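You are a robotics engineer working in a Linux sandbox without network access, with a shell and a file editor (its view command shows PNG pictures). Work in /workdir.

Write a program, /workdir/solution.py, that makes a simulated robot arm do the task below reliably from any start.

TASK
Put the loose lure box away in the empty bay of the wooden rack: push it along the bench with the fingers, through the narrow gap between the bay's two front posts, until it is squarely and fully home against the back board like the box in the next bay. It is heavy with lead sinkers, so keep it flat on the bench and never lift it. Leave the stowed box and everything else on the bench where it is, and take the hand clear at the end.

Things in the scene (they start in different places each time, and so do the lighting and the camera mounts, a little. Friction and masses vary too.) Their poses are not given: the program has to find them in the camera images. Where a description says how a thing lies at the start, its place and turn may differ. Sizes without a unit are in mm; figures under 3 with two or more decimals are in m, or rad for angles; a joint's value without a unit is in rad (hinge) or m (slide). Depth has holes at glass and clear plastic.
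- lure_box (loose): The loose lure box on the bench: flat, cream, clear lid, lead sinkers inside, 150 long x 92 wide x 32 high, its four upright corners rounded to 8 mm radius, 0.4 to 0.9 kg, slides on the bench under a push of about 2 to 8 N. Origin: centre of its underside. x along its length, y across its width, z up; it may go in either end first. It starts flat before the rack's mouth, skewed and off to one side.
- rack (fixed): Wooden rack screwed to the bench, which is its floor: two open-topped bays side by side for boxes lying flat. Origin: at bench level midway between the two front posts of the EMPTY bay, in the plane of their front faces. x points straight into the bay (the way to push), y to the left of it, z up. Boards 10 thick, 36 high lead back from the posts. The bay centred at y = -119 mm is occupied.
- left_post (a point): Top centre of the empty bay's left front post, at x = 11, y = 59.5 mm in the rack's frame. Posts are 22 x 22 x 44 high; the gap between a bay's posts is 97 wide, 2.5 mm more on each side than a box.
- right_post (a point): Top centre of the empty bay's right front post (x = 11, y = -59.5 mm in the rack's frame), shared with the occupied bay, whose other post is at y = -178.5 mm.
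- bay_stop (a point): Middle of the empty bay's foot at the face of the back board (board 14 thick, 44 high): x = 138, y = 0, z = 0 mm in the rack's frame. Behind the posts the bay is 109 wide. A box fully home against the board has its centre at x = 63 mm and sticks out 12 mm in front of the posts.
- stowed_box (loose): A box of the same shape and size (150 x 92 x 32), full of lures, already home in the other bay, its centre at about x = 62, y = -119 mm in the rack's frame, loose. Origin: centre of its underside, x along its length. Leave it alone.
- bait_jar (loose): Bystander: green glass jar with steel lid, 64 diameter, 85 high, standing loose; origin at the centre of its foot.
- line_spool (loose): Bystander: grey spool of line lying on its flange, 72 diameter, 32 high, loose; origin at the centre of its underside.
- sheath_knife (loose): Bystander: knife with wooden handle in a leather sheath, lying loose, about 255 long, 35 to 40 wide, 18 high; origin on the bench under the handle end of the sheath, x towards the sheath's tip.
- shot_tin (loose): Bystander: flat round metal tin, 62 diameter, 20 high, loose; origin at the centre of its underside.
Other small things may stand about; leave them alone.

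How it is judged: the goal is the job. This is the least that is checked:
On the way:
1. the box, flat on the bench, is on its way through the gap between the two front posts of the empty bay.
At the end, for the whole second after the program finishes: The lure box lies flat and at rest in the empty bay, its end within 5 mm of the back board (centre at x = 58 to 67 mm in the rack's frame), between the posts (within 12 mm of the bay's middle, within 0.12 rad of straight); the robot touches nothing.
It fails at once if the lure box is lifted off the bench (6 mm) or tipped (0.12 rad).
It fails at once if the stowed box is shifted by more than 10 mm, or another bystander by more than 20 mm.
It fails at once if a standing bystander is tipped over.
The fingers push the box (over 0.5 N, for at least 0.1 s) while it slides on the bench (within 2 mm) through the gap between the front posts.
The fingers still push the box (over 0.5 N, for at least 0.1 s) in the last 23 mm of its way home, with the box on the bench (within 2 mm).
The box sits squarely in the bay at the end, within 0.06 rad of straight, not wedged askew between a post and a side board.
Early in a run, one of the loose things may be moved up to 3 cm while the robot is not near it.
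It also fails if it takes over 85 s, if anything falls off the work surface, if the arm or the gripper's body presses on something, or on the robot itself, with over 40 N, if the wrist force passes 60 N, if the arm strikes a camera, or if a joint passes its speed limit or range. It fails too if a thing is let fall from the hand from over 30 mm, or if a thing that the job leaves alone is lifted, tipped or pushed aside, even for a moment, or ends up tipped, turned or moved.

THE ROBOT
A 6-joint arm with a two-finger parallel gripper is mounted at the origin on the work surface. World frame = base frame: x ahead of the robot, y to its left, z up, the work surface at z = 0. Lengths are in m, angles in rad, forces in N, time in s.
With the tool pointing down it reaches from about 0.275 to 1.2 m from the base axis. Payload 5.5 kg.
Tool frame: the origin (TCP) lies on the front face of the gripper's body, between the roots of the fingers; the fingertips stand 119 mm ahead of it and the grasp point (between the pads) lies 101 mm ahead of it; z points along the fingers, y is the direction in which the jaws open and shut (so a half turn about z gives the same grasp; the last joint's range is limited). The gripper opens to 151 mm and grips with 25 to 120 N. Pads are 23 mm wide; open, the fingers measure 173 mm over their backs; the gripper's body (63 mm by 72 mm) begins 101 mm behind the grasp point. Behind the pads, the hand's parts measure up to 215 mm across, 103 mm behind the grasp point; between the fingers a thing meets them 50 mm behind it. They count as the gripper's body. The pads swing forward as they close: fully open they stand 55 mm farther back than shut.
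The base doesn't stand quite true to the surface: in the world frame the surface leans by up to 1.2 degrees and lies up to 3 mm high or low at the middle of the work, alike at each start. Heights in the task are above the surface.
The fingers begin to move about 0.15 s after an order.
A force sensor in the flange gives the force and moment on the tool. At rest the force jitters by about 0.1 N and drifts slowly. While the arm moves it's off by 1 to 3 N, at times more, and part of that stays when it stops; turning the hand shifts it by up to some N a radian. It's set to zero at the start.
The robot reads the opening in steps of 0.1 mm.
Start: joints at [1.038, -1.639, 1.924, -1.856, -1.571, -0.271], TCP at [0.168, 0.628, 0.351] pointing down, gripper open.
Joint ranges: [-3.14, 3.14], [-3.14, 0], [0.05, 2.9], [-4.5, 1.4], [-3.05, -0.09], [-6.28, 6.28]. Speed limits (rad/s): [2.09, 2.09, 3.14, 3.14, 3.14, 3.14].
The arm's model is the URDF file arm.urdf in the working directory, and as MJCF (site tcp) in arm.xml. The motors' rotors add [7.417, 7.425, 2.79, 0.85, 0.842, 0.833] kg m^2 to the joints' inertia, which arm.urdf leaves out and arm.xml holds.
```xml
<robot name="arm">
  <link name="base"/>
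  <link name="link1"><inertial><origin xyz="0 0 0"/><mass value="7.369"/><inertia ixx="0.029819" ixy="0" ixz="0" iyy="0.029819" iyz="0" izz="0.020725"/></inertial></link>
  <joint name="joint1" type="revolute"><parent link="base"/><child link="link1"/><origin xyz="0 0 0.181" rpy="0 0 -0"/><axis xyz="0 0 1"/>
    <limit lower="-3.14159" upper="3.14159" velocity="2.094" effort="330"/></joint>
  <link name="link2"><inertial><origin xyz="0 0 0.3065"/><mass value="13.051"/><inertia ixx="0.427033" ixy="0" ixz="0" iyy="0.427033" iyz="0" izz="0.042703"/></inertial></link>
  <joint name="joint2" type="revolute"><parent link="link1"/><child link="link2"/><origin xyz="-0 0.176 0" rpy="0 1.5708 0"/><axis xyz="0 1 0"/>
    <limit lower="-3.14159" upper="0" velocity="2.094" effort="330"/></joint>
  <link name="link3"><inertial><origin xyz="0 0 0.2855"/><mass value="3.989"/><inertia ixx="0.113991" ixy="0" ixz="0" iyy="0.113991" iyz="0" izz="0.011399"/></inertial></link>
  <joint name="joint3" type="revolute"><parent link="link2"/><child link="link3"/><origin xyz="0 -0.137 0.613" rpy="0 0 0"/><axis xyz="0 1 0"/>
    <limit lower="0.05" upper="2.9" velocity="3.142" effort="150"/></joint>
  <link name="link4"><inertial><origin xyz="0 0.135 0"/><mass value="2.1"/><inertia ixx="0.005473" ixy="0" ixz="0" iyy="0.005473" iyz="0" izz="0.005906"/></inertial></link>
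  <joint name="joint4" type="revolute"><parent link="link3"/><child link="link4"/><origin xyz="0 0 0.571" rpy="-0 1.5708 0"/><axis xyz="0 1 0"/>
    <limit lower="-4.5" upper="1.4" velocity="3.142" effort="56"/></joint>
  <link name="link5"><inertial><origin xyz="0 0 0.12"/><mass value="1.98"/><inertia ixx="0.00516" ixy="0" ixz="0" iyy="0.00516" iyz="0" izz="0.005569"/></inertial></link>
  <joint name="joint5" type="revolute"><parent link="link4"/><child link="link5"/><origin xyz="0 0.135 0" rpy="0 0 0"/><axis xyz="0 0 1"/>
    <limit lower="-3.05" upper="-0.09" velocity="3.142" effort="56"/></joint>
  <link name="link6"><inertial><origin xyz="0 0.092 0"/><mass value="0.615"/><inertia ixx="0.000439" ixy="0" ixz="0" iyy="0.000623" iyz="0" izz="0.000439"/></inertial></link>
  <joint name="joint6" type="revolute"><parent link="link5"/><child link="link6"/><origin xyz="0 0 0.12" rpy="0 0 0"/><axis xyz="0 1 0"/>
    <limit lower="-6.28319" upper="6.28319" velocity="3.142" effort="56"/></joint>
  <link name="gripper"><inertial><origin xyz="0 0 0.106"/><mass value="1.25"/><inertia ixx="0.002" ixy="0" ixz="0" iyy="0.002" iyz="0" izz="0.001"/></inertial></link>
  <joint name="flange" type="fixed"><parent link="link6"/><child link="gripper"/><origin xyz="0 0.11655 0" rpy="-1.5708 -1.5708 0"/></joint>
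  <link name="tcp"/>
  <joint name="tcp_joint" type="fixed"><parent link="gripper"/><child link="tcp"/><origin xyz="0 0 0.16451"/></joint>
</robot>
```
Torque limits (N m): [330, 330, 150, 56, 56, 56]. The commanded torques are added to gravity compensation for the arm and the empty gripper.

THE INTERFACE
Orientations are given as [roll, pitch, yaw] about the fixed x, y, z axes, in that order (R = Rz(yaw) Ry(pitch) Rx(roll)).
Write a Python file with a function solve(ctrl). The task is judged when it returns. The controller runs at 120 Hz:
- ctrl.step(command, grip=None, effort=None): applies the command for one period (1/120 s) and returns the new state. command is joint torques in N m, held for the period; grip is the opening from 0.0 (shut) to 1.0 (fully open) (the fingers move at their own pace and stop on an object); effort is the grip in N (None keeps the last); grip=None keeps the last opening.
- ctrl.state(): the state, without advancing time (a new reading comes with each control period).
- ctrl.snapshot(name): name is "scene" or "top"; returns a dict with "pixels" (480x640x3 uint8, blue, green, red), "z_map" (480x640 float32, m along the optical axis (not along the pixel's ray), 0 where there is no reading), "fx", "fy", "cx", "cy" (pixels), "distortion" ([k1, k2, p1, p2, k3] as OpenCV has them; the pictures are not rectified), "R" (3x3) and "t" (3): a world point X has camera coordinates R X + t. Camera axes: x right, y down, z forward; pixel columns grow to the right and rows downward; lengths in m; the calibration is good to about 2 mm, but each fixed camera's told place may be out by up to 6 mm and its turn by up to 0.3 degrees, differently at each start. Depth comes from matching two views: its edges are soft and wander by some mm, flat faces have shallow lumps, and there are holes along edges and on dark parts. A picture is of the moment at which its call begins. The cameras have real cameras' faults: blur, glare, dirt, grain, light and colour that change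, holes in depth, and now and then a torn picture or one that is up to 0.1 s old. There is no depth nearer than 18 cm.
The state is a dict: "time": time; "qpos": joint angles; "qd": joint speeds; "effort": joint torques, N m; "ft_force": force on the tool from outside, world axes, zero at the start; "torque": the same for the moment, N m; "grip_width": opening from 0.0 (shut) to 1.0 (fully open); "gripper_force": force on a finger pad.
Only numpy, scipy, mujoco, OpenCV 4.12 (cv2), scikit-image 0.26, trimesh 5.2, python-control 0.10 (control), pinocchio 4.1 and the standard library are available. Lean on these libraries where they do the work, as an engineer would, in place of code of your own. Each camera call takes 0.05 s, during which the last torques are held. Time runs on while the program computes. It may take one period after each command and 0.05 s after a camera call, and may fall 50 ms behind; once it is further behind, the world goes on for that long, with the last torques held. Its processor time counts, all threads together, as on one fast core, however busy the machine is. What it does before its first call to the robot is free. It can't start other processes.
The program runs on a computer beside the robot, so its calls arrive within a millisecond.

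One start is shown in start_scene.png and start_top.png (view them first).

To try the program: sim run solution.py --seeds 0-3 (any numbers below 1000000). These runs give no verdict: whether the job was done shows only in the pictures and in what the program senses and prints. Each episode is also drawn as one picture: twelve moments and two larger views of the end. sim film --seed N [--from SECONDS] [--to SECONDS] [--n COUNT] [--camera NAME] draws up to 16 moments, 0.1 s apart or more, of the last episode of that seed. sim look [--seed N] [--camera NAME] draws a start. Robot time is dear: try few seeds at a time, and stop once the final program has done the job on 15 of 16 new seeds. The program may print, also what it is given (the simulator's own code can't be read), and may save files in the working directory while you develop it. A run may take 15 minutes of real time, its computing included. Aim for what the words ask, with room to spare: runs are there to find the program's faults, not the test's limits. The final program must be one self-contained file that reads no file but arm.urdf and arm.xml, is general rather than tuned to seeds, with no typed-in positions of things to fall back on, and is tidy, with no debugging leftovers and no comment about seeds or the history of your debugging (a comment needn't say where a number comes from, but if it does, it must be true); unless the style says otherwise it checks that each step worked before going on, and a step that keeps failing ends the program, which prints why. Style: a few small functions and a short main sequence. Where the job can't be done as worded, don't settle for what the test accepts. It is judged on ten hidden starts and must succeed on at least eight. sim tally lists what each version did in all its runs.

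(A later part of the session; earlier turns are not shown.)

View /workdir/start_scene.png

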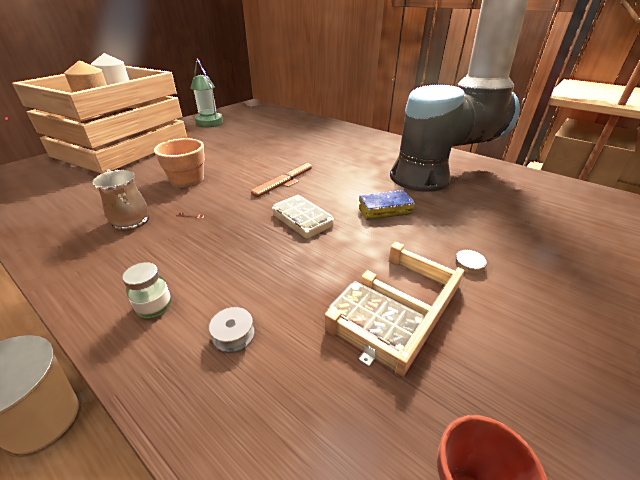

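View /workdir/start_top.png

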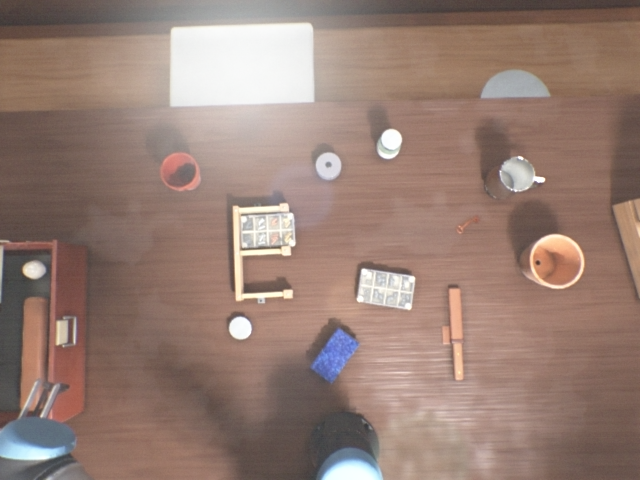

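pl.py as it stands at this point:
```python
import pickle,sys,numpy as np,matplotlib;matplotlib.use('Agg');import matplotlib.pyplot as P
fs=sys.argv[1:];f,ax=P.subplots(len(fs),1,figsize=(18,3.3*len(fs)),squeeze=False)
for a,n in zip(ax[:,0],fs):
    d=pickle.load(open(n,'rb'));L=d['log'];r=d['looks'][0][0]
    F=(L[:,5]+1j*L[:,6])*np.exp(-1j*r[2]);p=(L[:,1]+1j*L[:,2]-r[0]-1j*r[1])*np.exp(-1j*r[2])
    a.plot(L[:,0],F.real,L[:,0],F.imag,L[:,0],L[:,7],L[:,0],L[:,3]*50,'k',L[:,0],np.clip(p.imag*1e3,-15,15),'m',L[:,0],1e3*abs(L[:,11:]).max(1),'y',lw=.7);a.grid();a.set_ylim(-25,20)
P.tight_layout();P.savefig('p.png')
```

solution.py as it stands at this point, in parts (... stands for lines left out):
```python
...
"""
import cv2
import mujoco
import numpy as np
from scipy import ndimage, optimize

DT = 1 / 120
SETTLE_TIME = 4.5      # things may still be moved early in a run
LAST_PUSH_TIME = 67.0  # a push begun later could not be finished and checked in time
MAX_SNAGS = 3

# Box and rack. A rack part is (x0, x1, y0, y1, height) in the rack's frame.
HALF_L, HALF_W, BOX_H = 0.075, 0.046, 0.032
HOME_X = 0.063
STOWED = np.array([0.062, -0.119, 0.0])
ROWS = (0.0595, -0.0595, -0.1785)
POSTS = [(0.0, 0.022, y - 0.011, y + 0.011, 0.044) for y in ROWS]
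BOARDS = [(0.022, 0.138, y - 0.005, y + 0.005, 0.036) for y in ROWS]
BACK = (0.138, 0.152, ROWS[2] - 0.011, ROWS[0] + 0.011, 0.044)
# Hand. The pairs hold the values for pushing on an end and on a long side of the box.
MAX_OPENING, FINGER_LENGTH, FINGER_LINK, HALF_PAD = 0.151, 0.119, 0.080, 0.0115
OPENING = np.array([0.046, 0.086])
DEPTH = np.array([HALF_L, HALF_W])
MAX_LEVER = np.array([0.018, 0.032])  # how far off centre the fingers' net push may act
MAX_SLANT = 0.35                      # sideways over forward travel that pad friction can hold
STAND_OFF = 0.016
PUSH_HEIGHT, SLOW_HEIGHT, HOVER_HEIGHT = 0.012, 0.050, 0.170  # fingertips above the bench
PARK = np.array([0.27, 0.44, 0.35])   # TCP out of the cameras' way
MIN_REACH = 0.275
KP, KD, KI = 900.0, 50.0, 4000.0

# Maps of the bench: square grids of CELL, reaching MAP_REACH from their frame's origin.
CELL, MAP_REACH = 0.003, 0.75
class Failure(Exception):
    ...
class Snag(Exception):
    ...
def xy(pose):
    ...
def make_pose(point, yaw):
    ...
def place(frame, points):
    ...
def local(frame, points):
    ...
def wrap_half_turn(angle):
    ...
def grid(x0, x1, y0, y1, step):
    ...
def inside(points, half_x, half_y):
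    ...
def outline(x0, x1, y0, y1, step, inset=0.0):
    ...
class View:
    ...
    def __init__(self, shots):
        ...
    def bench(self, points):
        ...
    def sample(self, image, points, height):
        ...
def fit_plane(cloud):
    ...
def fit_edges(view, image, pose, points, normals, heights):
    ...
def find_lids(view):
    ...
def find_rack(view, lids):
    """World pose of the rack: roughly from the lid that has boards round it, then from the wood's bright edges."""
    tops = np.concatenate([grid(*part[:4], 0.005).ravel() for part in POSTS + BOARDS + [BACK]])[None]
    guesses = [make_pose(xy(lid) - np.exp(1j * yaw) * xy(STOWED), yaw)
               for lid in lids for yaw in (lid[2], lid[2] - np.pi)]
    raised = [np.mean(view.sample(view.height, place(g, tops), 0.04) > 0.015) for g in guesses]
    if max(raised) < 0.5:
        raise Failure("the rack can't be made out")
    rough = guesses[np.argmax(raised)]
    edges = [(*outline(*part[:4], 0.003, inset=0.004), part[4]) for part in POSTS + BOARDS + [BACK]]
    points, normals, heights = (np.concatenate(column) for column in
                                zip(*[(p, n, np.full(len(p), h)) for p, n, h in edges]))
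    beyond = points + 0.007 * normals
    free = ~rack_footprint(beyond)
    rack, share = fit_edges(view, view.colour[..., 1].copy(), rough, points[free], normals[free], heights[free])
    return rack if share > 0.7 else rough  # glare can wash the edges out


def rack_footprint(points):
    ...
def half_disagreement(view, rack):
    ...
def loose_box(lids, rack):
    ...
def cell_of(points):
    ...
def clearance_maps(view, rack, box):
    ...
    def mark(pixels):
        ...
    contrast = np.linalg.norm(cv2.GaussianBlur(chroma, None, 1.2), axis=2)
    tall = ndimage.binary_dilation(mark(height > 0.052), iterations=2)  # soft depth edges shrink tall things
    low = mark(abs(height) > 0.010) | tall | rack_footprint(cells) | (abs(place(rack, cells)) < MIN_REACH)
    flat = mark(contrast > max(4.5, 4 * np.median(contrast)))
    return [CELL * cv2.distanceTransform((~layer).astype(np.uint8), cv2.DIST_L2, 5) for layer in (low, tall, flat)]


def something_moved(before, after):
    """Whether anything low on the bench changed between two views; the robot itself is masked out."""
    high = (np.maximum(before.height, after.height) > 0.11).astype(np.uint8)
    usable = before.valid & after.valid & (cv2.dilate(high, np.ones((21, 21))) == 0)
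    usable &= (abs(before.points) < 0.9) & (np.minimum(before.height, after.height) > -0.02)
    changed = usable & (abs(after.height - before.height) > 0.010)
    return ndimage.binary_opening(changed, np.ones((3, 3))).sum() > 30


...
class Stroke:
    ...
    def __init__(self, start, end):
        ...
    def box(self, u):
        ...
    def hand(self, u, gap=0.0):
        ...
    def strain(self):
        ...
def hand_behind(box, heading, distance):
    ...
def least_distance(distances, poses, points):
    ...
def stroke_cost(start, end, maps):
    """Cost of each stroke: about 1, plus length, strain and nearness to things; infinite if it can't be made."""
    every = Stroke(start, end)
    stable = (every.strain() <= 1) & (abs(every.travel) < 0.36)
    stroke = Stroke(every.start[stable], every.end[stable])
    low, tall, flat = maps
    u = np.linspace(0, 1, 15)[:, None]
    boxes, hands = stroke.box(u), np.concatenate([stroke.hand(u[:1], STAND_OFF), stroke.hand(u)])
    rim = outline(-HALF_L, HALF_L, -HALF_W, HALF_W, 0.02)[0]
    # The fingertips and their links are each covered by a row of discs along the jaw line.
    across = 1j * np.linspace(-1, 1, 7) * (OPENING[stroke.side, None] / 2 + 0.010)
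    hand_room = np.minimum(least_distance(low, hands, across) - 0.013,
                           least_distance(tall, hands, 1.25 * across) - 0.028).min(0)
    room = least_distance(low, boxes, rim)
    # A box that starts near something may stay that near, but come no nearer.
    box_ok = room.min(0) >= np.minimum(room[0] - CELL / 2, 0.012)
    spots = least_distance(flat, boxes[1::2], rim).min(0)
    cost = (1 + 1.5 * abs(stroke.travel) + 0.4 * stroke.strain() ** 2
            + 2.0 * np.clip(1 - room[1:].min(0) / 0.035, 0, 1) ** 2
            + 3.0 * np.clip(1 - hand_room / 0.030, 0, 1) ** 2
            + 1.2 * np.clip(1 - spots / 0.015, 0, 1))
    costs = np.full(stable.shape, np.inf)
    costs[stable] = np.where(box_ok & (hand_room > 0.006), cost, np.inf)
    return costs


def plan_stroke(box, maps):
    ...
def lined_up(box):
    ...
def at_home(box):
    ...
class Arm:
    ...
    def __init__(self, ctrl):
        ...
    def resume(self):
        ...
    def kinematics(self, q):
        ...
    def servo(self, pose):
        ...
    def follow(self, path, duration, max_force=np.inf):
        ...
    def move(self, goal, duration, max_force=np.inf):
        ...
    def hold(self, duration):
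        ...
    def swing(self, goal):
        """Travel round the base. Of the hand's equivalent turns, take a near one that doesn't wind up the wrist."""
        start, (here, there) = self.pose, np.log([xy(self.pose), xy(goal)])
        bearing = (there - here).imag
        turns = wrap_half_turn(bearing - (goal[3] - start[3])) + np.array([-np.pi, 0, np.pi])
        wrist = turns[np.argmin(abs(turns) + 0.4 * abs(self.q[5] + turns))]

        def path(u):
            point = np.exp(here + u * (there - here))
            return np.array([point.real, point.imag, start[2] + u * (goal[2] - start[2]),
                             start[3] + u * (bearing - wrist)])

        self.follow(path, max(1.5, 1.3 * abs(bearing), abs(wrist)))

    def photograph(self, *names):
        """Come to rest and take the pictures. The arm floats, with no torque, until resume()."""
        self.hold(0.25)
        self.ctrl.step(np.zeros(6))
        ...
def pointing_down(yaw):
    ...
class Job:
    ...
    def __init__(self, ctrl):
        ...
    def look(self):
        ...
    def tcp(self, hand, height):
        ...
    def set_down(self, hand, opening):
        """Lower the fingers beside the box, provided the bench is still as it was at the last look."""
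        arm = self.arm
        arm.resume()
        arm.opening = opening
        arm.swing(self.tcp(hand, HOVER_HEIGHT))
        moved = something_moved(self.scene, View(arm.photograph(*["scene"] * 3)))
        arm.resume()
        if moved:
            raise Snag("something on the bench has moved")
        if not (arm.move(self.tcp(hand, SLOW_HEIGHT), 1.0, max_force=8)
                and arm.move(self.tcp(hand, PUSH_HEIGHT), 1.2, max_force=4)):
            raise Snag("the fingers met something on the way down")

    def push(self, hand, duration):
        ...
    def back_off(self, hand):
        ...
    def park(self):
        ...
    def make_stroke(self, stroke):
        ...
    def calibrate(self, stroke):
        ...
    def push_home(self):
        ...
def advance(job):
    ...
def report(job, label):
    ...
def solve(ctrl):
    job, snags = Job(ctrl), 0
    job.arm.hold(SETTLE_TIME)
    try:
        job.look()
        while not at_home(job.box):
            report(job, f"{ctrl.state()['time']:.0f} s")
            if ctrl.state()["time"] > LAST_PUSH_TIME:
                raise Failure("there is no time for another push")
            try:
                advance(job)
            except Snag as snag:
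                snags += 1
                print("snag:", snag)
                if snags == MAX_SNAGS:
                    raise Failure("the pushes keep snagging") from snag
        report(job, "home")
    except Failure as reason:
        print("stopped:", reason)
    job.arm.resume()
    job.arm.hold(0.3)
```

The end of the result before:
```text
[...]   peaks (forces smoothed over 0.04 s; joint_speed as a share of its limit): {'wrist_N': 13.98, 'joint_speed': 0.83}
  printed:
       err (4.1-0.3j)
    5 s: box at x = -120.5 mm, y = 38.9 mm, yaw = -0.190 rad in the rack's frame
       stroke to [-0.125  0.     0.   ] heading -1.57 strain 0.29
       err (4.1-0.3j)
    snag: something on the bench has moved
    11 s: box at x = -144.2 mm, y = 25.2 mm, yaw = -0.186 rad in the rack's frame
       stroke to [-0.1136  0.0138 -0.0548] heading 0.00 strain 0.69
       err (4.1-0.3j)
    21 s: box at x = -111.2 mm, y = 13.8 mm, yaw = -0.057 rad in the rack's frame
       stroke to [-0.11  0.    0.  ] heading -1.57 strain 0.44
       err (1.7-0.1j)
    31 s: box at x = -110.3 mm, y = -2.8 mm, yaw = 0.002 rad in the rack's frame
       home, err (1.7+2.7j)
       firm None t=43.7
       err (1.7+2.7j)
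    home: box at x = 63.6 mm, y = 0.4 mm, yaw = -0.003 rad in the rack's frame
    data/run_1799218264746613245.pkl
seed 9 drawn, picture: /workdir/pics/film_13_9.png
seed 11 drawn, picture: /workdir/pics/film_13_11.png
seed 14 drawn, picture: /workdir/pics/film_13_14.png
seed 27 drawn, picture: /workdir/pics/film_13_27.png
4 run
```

```bash
cd /workdir; sim tally; OMP_NUM_THREADS=1 python3 off.py 'data/run*'; python3 pl.py data/run*
```

View /workdir/t.png

View /workdir/p.png

View /workdir/pics/film_13_14.png

```text
version 1, cap.py: 6 runs, on seeds 0-5; peak wrist force 0 N, highest fall 0 mm, largest shift of a thing to be left alone 0 mm
version 2, exp1.py: 1 runs, on seeds 0; peak wrist force 10 N, highest fall 0 mm, largest shift of a thing to be left alone 0 mm
version 3, dev.py: 2 runs, on seeds 0-1; peak wrist force 24 N, highest fall 0 mm, largest shift of a thing to be left alone 0 mm
version 4, dev.py: 4 runs, on seeds 9,11,14,27; peak wrist force 16 N, highest fall 0 mm, largest shift of a thing to be left alone 0 mm
The program as it stands hasn't run.
   share 0.99   share 1.00   share 0.93
 data/run_1799218249329676961.pkl [0.5599 0.1729 1.6929] [-0.3756  0.1735 -0.9627] stowed (64.3-120.1j) 0.0029
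   share 0.99   share 0.75   share 0.99
  scene rack diff [-0.0057  0.0015 -0.0005] box diff [0.0005 0.0041 0.0007] rel [-0.0018 -0.0015  0.0012]
     [-0.125  0.     0.   ] 0.0 0.4369822729665191
  t 0.33860825000000006 0.4083953200000001 0.4418000770000001 1.5042271170000001
   share 0.98   share 0.99   share 0.90
 data/run_1799218264746613245.pkl [0.4712 0.133  1.4951] [-0.1205  0.0389 -0.1904] stowed (63.5-119.4j) -0.0059
   share 0.92   share 0.96   share 0.93
  scene rack diff [ 0.0012  0.0082 -0.0022] box diff [ 0.0114 -0.0037 -0.0027] rel [ 0.0031 -0.0034 -0.0005]
     [-0.125  0.     0.   ] -1.5707963267948966 0.2924494980368754
  t 0.23785928500000075 0.35676993799999934 0.17061882900000036 0.906357603
   share 0.99   share 1.00   share 0.94
 data/run_1799218285853676151.pkl [0.5003 0.2319 1.7281] [-0.3894 -0.0927 -0.3949] stowed (61.8-119.5j) 0.0031
   share 0.86   share 1.00   share 0.99
  scene rack diff [ 0.0007 -0.0024  0.0001] box diff [ 0.0037 -0.0018 -0.0019] rel [ 0.0062 -0.0015 -0.002 ]
     [-0.1486 -0.1697 -0.3675] 0.0 0.3334655506108714
     [-0.125  0.     0.   ] 1.5707963267948966 0.20683151241499453
  t 0.21546326599999954 0.3630703310000003 0.16936544600000047 1.3111337625
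   share 0.97   share 0.99   share 0.95
 data/run_1799218292280233261.pkl [0.4349 0.2528 1.3646] [-0.4008 -0.2336  0.1794] stowed (60.9-118.5j) -0.0039
   share 0.94   share 0.97   share 0.95
  scene rack diff [ 0.0044 -0.0004  0.003 ] box diff [ 0.0043 -0.0074  0.0003] rel [ 0.0031 -0.0019 -0.0026]
     [-0.4109 -0.1719  0.3233] 1.5707963267948966 0.25546491256914344
     [-0.1327 -0.0584  0.1037] 0.0 0.5021602171780443
     [-0.135  0.     0.   ] 1.5707963267948966 0.13428093631624788
  t 0.22341975000000147 0.3536515169999994 0.16265749199999924 0.5380863266666669
```

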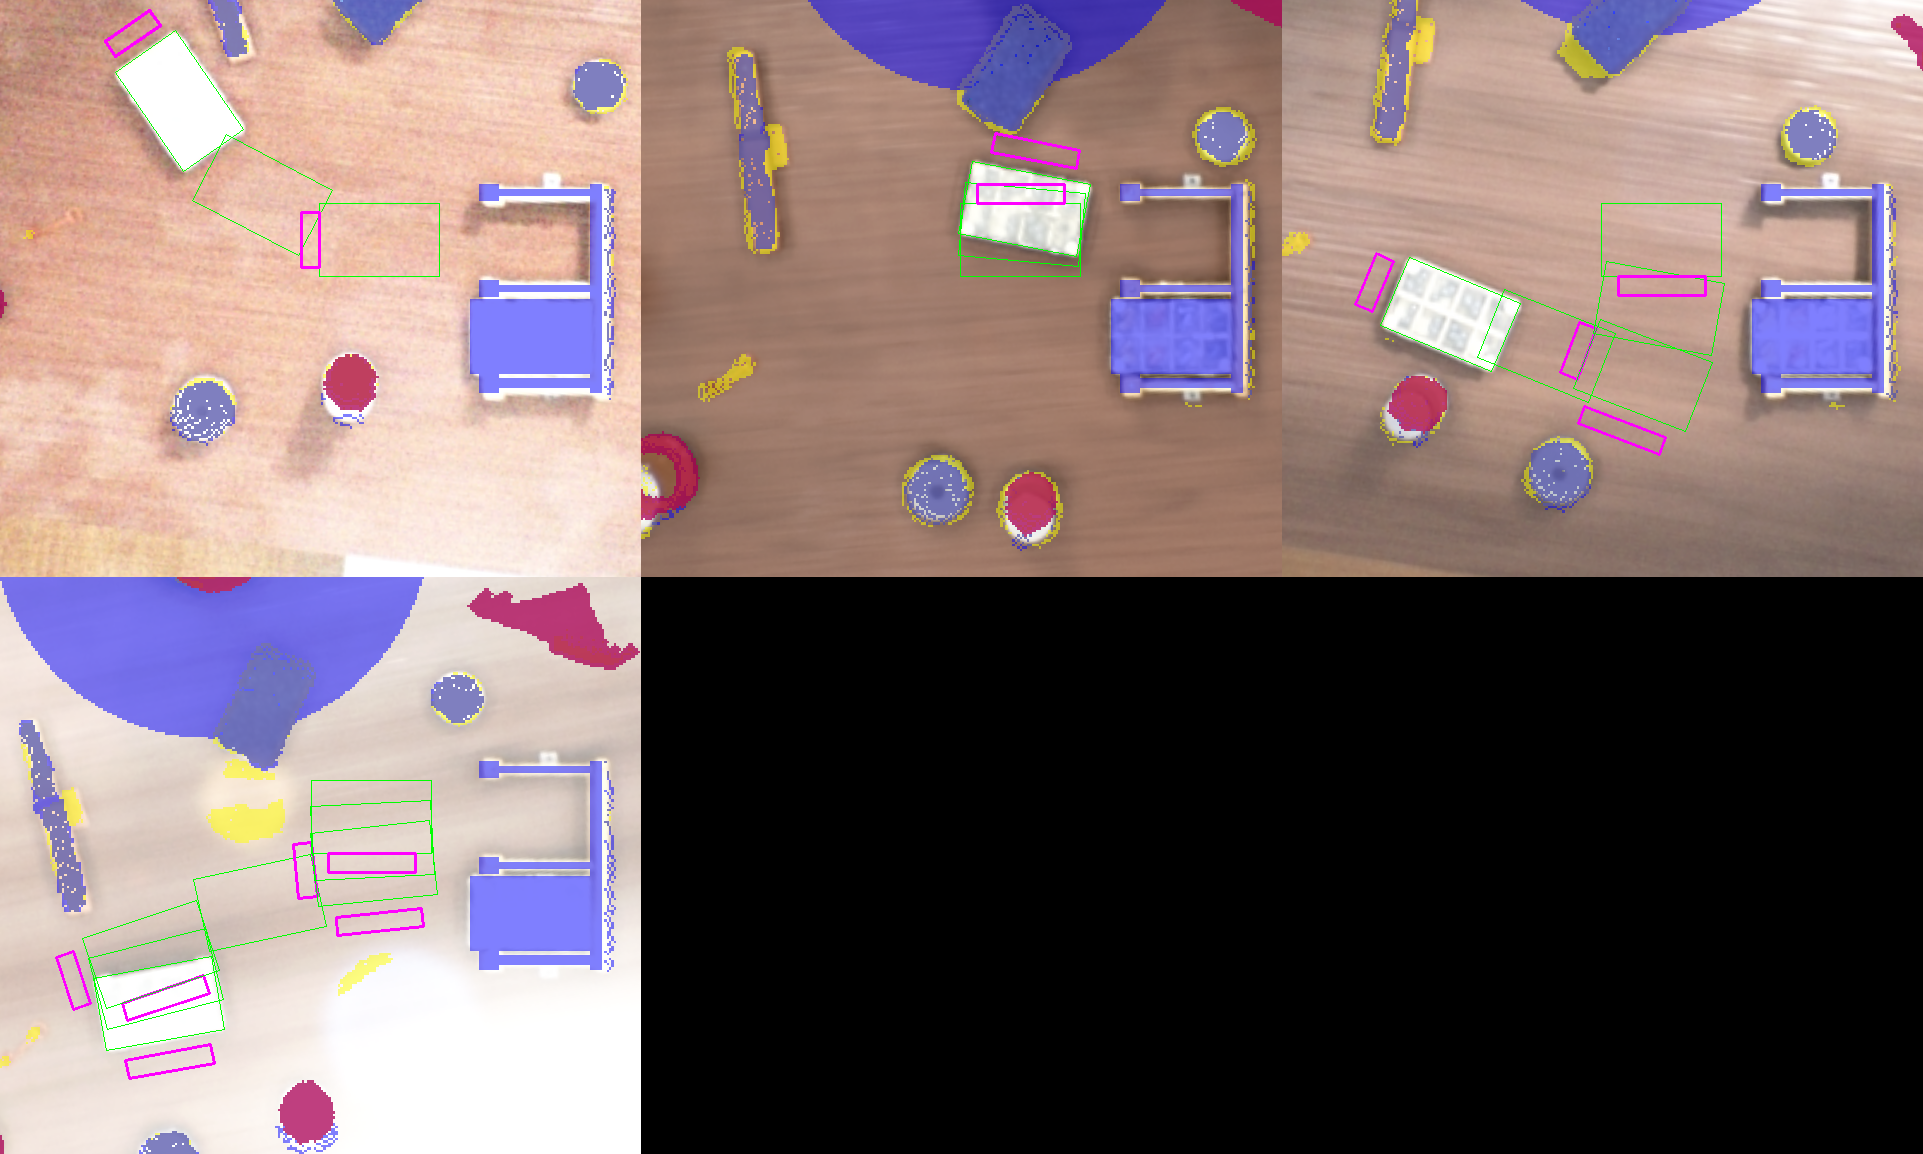

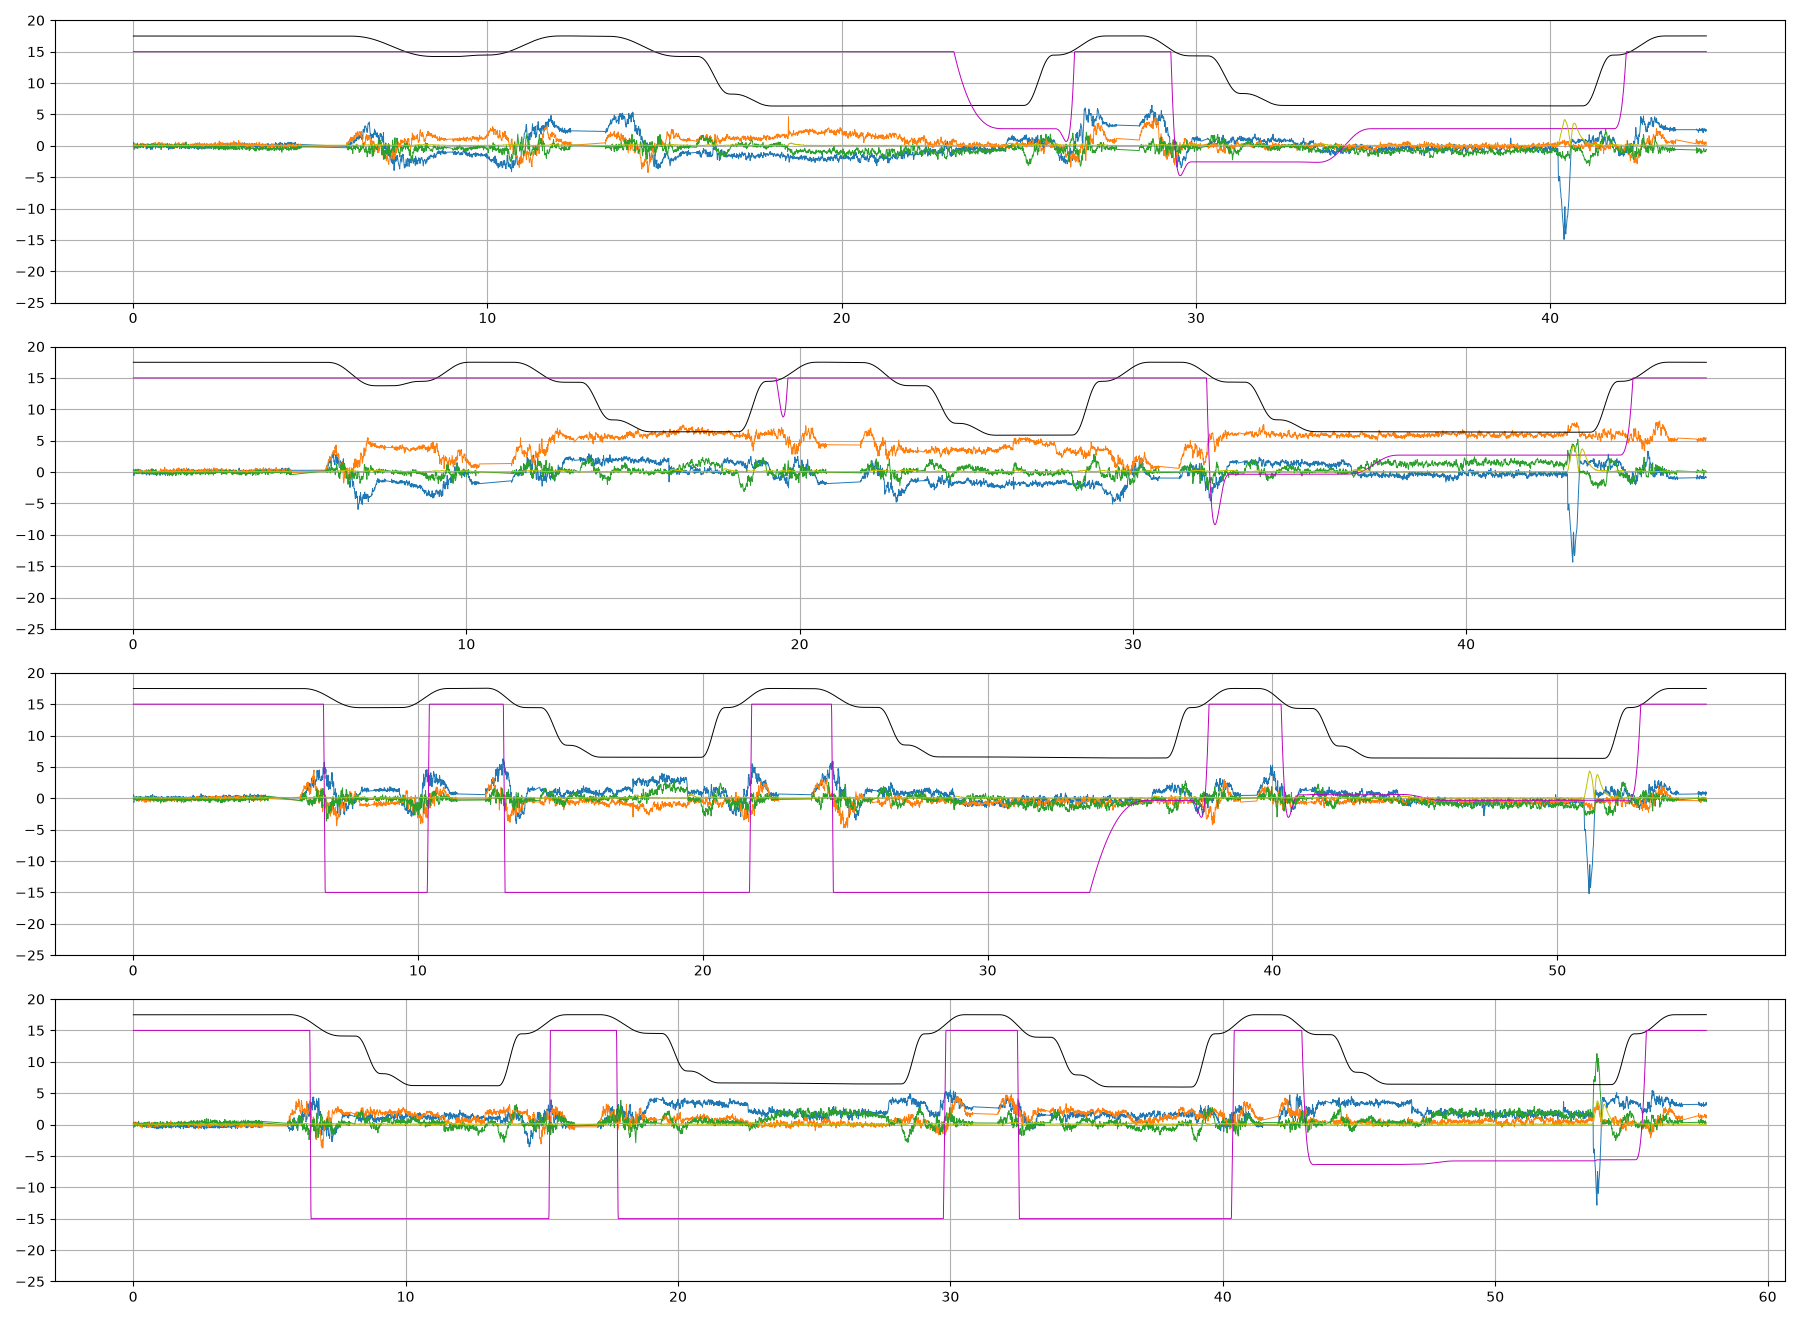

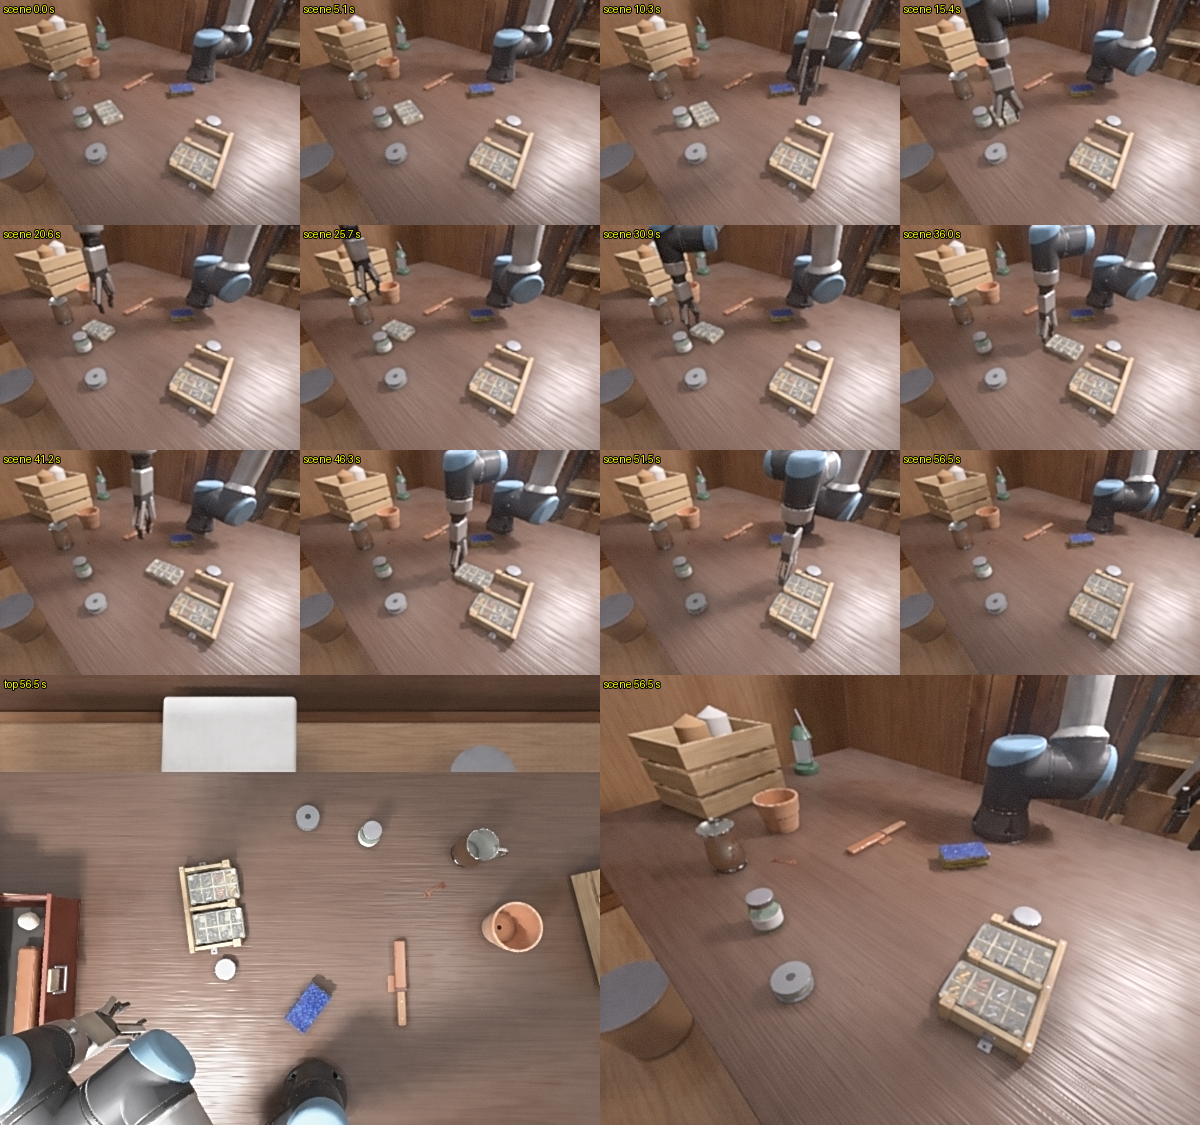

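```bash
cd /workdir; python3 - <<'E'
s=open('solution.py').read()
def rep(a,b):
    global s
    assert s.count(a)==1,a
    s=s.replace(a,b)
rep("SETTLE_TIME = 4.5      # things may still be moved early in a run\n","")
rep("    job.arm.hold(SETTLE_TIME)\n","")
rep("LAST_PUSH_TIME = 67.0","LAST_PUSH_TIME = 66.0")
rep("3.0 * np.clip(1 - hand_room / 0.030, 0, 1) ** 2","7.0 * np.clip(1 - hand_room / 0.028, 0, 1) ** 2")
rep("max(1.5, 1.3 * abs(bearing), abs(wrist))","max(1.5, 1.3 * abs(there - here), abs(wrist))")
rep('''def something_moved(before, after):
    """Whether anything low on the bench changed between two views; the robot itself is masked out."""
    high = (np.maximum(before.height, after.height) > 0.11).astype(np.uint8)
''','''def something_moved(before, after, ceiling):
    """Whether anything lower than `ceiling` changed between two views; the robot has to be above that."""
    high = (np.maximum(before.height, after.height) > ceiling).astype(np.uint8)
''')
rep('''        moved = something_moved(self.scene, View(arm.photograph(*["scene"] * 3)))
        arm.resume()
        if moved:
            raise Snag("something on the bench has moved")
        if not (arm.move(self.tcp(hand, SLOW_HEIGHT), 1.0, max_force=8)
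                and arm.move(self.tcp(hand, PUSH_HEIGHT), 1.2, max_force=4)):
            raise Snag("the fingers met something on the way down")
''','''        for ceiling, height, max_force in ((0.11, SLOW_HEIGHT, 8), (BOX_H + 0.004, PUSH_HEIGHT, 4)):
            moved = something_moved(self.scene, View(arm.photograph(*["scene"] * 3)), ceiling)
            arm.resume()
            if moved:
                raise Snag("something on the bench has moved")
            if not arm.move(self.tcp(hand, height), 1.1, max_force):
                raise Snag("the fingers met something on the way down")
''')
rep("0.012, 0.050, 0.170","0.012, 0.055, 0.170")
rep("""    return rack if share > 0.7 else rough  # glare can wash the edges out
""","""    if share < 0.7:  # glare can wash the edges out
        return rough
    # Lit side faces bias the edges along the bay, where the stowed box is the better guide.
    return make_pose(place(rack, local(rack, place(rough, xy(STOWED))).real - STOWED[0]), rack[2])
""")
open('solution.py','w').write(s)
open('dbg_part.py','a').write('''
def something_moved(before, after, ceiling):
    high = (np.maximum(before.height, after.height) > ceiling).astype(np.uint8)
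    usable = before.valid & after.valid & (cv2.dilate(high, np.ones((21, 21))) == 0)
    usable &= (abs(before.points) < 0.9) & (np.minimum(before.height, after.height) > -0.02)
    changed = usable & (abs(after.height - before.height) > 0.010)
    n=ndimage.binary_opening(changed, np.ones((3, 3))).sum(); print('   changed',ceiling,n)
    return n > 30
''')
E
cat > stress.py <<'E'
import pickle,glob,sys,numpy as np
from multiprocessing import Pool
from solution import *
cv2.setNumThreads(1)
def one(f):
    d=pickle.load(open(f,'rb'));v=View(d['top']);l=find_lids(v);rack=find_rack(v,l);maps=clearance_maps(v,rack,loose_box(l,rack))
    rng=np.random.default_rng(int(f[-10:-4]));out=[]
    body=grid(-HALF_L,HALF_L,-HALF_W,HALF_W,.004).ravel()
    while len(out)<20:
        w=complex(rng.uniform(.38,.68),rng.uniform(-.29,.0));b=make_pose(local(rack,w),rng.uniform(-1,1))
        if b[0]>-.1 or least_distance(maps[0],b,body)<.012 or least_distance(maps[2],b,body)<.003: continue
        b0=b;n=0;T=7;hr=1
        try:
            while not lined_up(b) and n<8:
                s=plan_stroke(b,maps);n+=1;T+=10.5+abs(s.travel)/.06
                b=s.end+rng.normal(0,[.002,.002,.01]);b[2]=wrap_half_turn(b[2])
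        except Failure: n=-1-n
        out.append((n,round(T)))
        if n<0 or T>60: print(f,np.round(b0,3),n,T,flush=True)
    return out
R=sum(Pool(4).map(one,sorted(glob.glob('data/cap*')+glob.glob('data/run*'))),[])
print(np.unique([r[0] for r in R],return_counts=True),max(r[1] for r in R))
E
OMP_NUM_THREADS=1 python3 stress.py; mkdir -p data/old; mv data/run* data/old; cat solution.py dbg_part.py > dev.py; sim run dev.py --seeds 0,5,25
```

```text
data/cap_1799216795278510476.pkl [-0.109 -0.107  0.916] -1 7
data/cap_1799216816764647156.pkl [-0.135 -0.14   0.433] -1 7
data/cap_1799216816771768782.pkl [-0.336  0.119  0.42 ] -1 7
data/cap_1799216816764647156.pkl [-0.103 -0.12  -0.932] -1 7
data/run_1799218292280233261.pkl [-0.345 -0.301  0.161] -1 7
(array([-1,  1,  2,  3]), array([  5,  38, 139,  18])) 47
seed 0: ran (49.11 s, 1.89 s of it while the program computed)
  peaks (forces smoothed over 0.04 s; joint_speed as a share of its limit): {'wrist_N': 13.8, 'joint_speed': 0.69}
  printed:
       err (-1.2+0j)
    1 s: box at x = -210.0 mm, y = -31.1 mm, yaw = -0.285 rad in the rack's frame
       stroke to [-0.1967  0.0185 -0.2297] heading 1.57 strain 0.06
       changed 0.11 0
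       changed 0.036000000000000004 142
       err (-1.2+0j)
    snag: something on the bench has moved
    9 s: box at x = -225.8 mm, y = -37.4 mm, yaw = -0.290 rad in the rack's frame
       stroke to [-0.2123  0.0103 -0.1697] heading 1.57 strain 0.13
       changed 0.11 0
       changed 0.036000000000000004 0
       err (-1.2+0j)
    20 s: box at x = -211.8 mm, y = 11.5 mm, yaw = -0.171 rad in the rack's frame
       stroke to [-0.135  0.     0.   ] heading 0.00 strain 0.43
       changed 0.11 0
       changed 0.036000000000000004 0
       err (-1.4-1.2j)
    32 s: box at x = -135.2 mm, y = -0.2 mm, yaw = -0.009 rad in the rack's frame
       home, err (-1.2-1.2j)
       changed 0.11 0
       changed 0.036000000000000004 0
       firm None t=44.2
       err (-1.2-1.2j)
    home: box at x = 62.2 mm, y = -1.6 mm, yaw = -0.003 rad in the rack's frame
    data/run_1799218663272196896.pkl
seed 5: ran (42.26 s, 1.23 s of it while the program computed)
  peaks (forces smoothed over 0.04 s; joint_speed as a share of its limit): {'wrist_N': 13.16, 'joint_speed': 0.72}
  printed:
       err (-0.3-2.7j)
    1 s: box at x = -210.6 mm, y = 79.6 mm, yaw = -0.050 rad in the rack's frame
       stroke to [-0.128   0.0825 -0.1288] heading 0.00 strain 0.36
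       changed 0.11 0
       changed 0.036000000000000004 0
       err (-0.3-2.7j)
    13 s: box at x = -126.1 mm, y = 81.7 mm, yaw = -0.131 rad in the rack's frame
       stroke to [-0.125  0.     0.   ] heading -1.57 strain 0.22
       changed 0.11 0
       changed 0.036000000000000004 0
       err (-2.4-2.4j)
    25 s: box at x = -125.6 mm, y = -2.5 mm, yaw = -0.004 rad in the rack's frame
       home, err (-2.4+0.1j)
       changed 0.11 0
       changed 0.036000000000000004 0
       firm None t=37.5
       err (-2.4+0.1j)
    home: box at x = 62.6 mm, y = -1.0 mm, yaw = -0.005 rad in the rack's frame
    data/run_1799218638848912573.pkl
seed 25: ran (54.31 s, 2.26 s of it while the program computed)
  peaks (forces smoothed over 0.04 s; joint_speed as a share of its limit): {'wrist_N': 14.32, 'joint_speed': 0.73}
  printed:
       err (-0.2-1.5j)
    1 s: box at x = -268.6 mm, y = 112.3 mm, yaw = -0.006 rad in the rack's frame
       stroke to [-0.2377  0.      0.    ] heading -1.57 strain 0.80
       changed 0.11 0
       changed 0.036000000000000004 185
       err (-0.2-1.5j)
    snag: something on the bench has moved
    10 s: box at x = -280.8 mm, y = 95.1 mm, yaw = -0.025 rad in the rack's frame
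       stroke to [-0.2846  0.0194 -0.1281] heading -1.57 strain 0.07
       changed 0.11 0
       changed 0.036000000000000004 0
       err (-0.2-1.5j)
    22 s: box at x = -284.4 mm, y = 19.9 mm, yaw = -0.127 rad in the rack's frame
       stroke to [-0.105  0.     0.   ] heading 0.00 strain 0.13
       changed 0.11 0
       changed 0.036000000000000004 0
       err (-0.3-2j)
    37 s: box at x = -104.6 mm, y = 0.6 mm, yaw = -0.001 rad in the rack's frame
       home, err (-0.6-2j)
       changed 0.11 0
       changed 0.036000000000000004 0
       firm None t=49.5
       err (-0.6-2j)
    home: box at x = 62.9 mm, y = 0.6 mm, yaw = 0.001 rad in the rack's frame
    data/run_1799218679418458311.pkl
seed 0 drawn, picture: /workdir/pics/film_16_0.png
seed 5 drawn, picture: /workdir/pics/film_16_5.png
seed 25 drawn, picture: /workdir/pics/film_16_25.png
3 run
```

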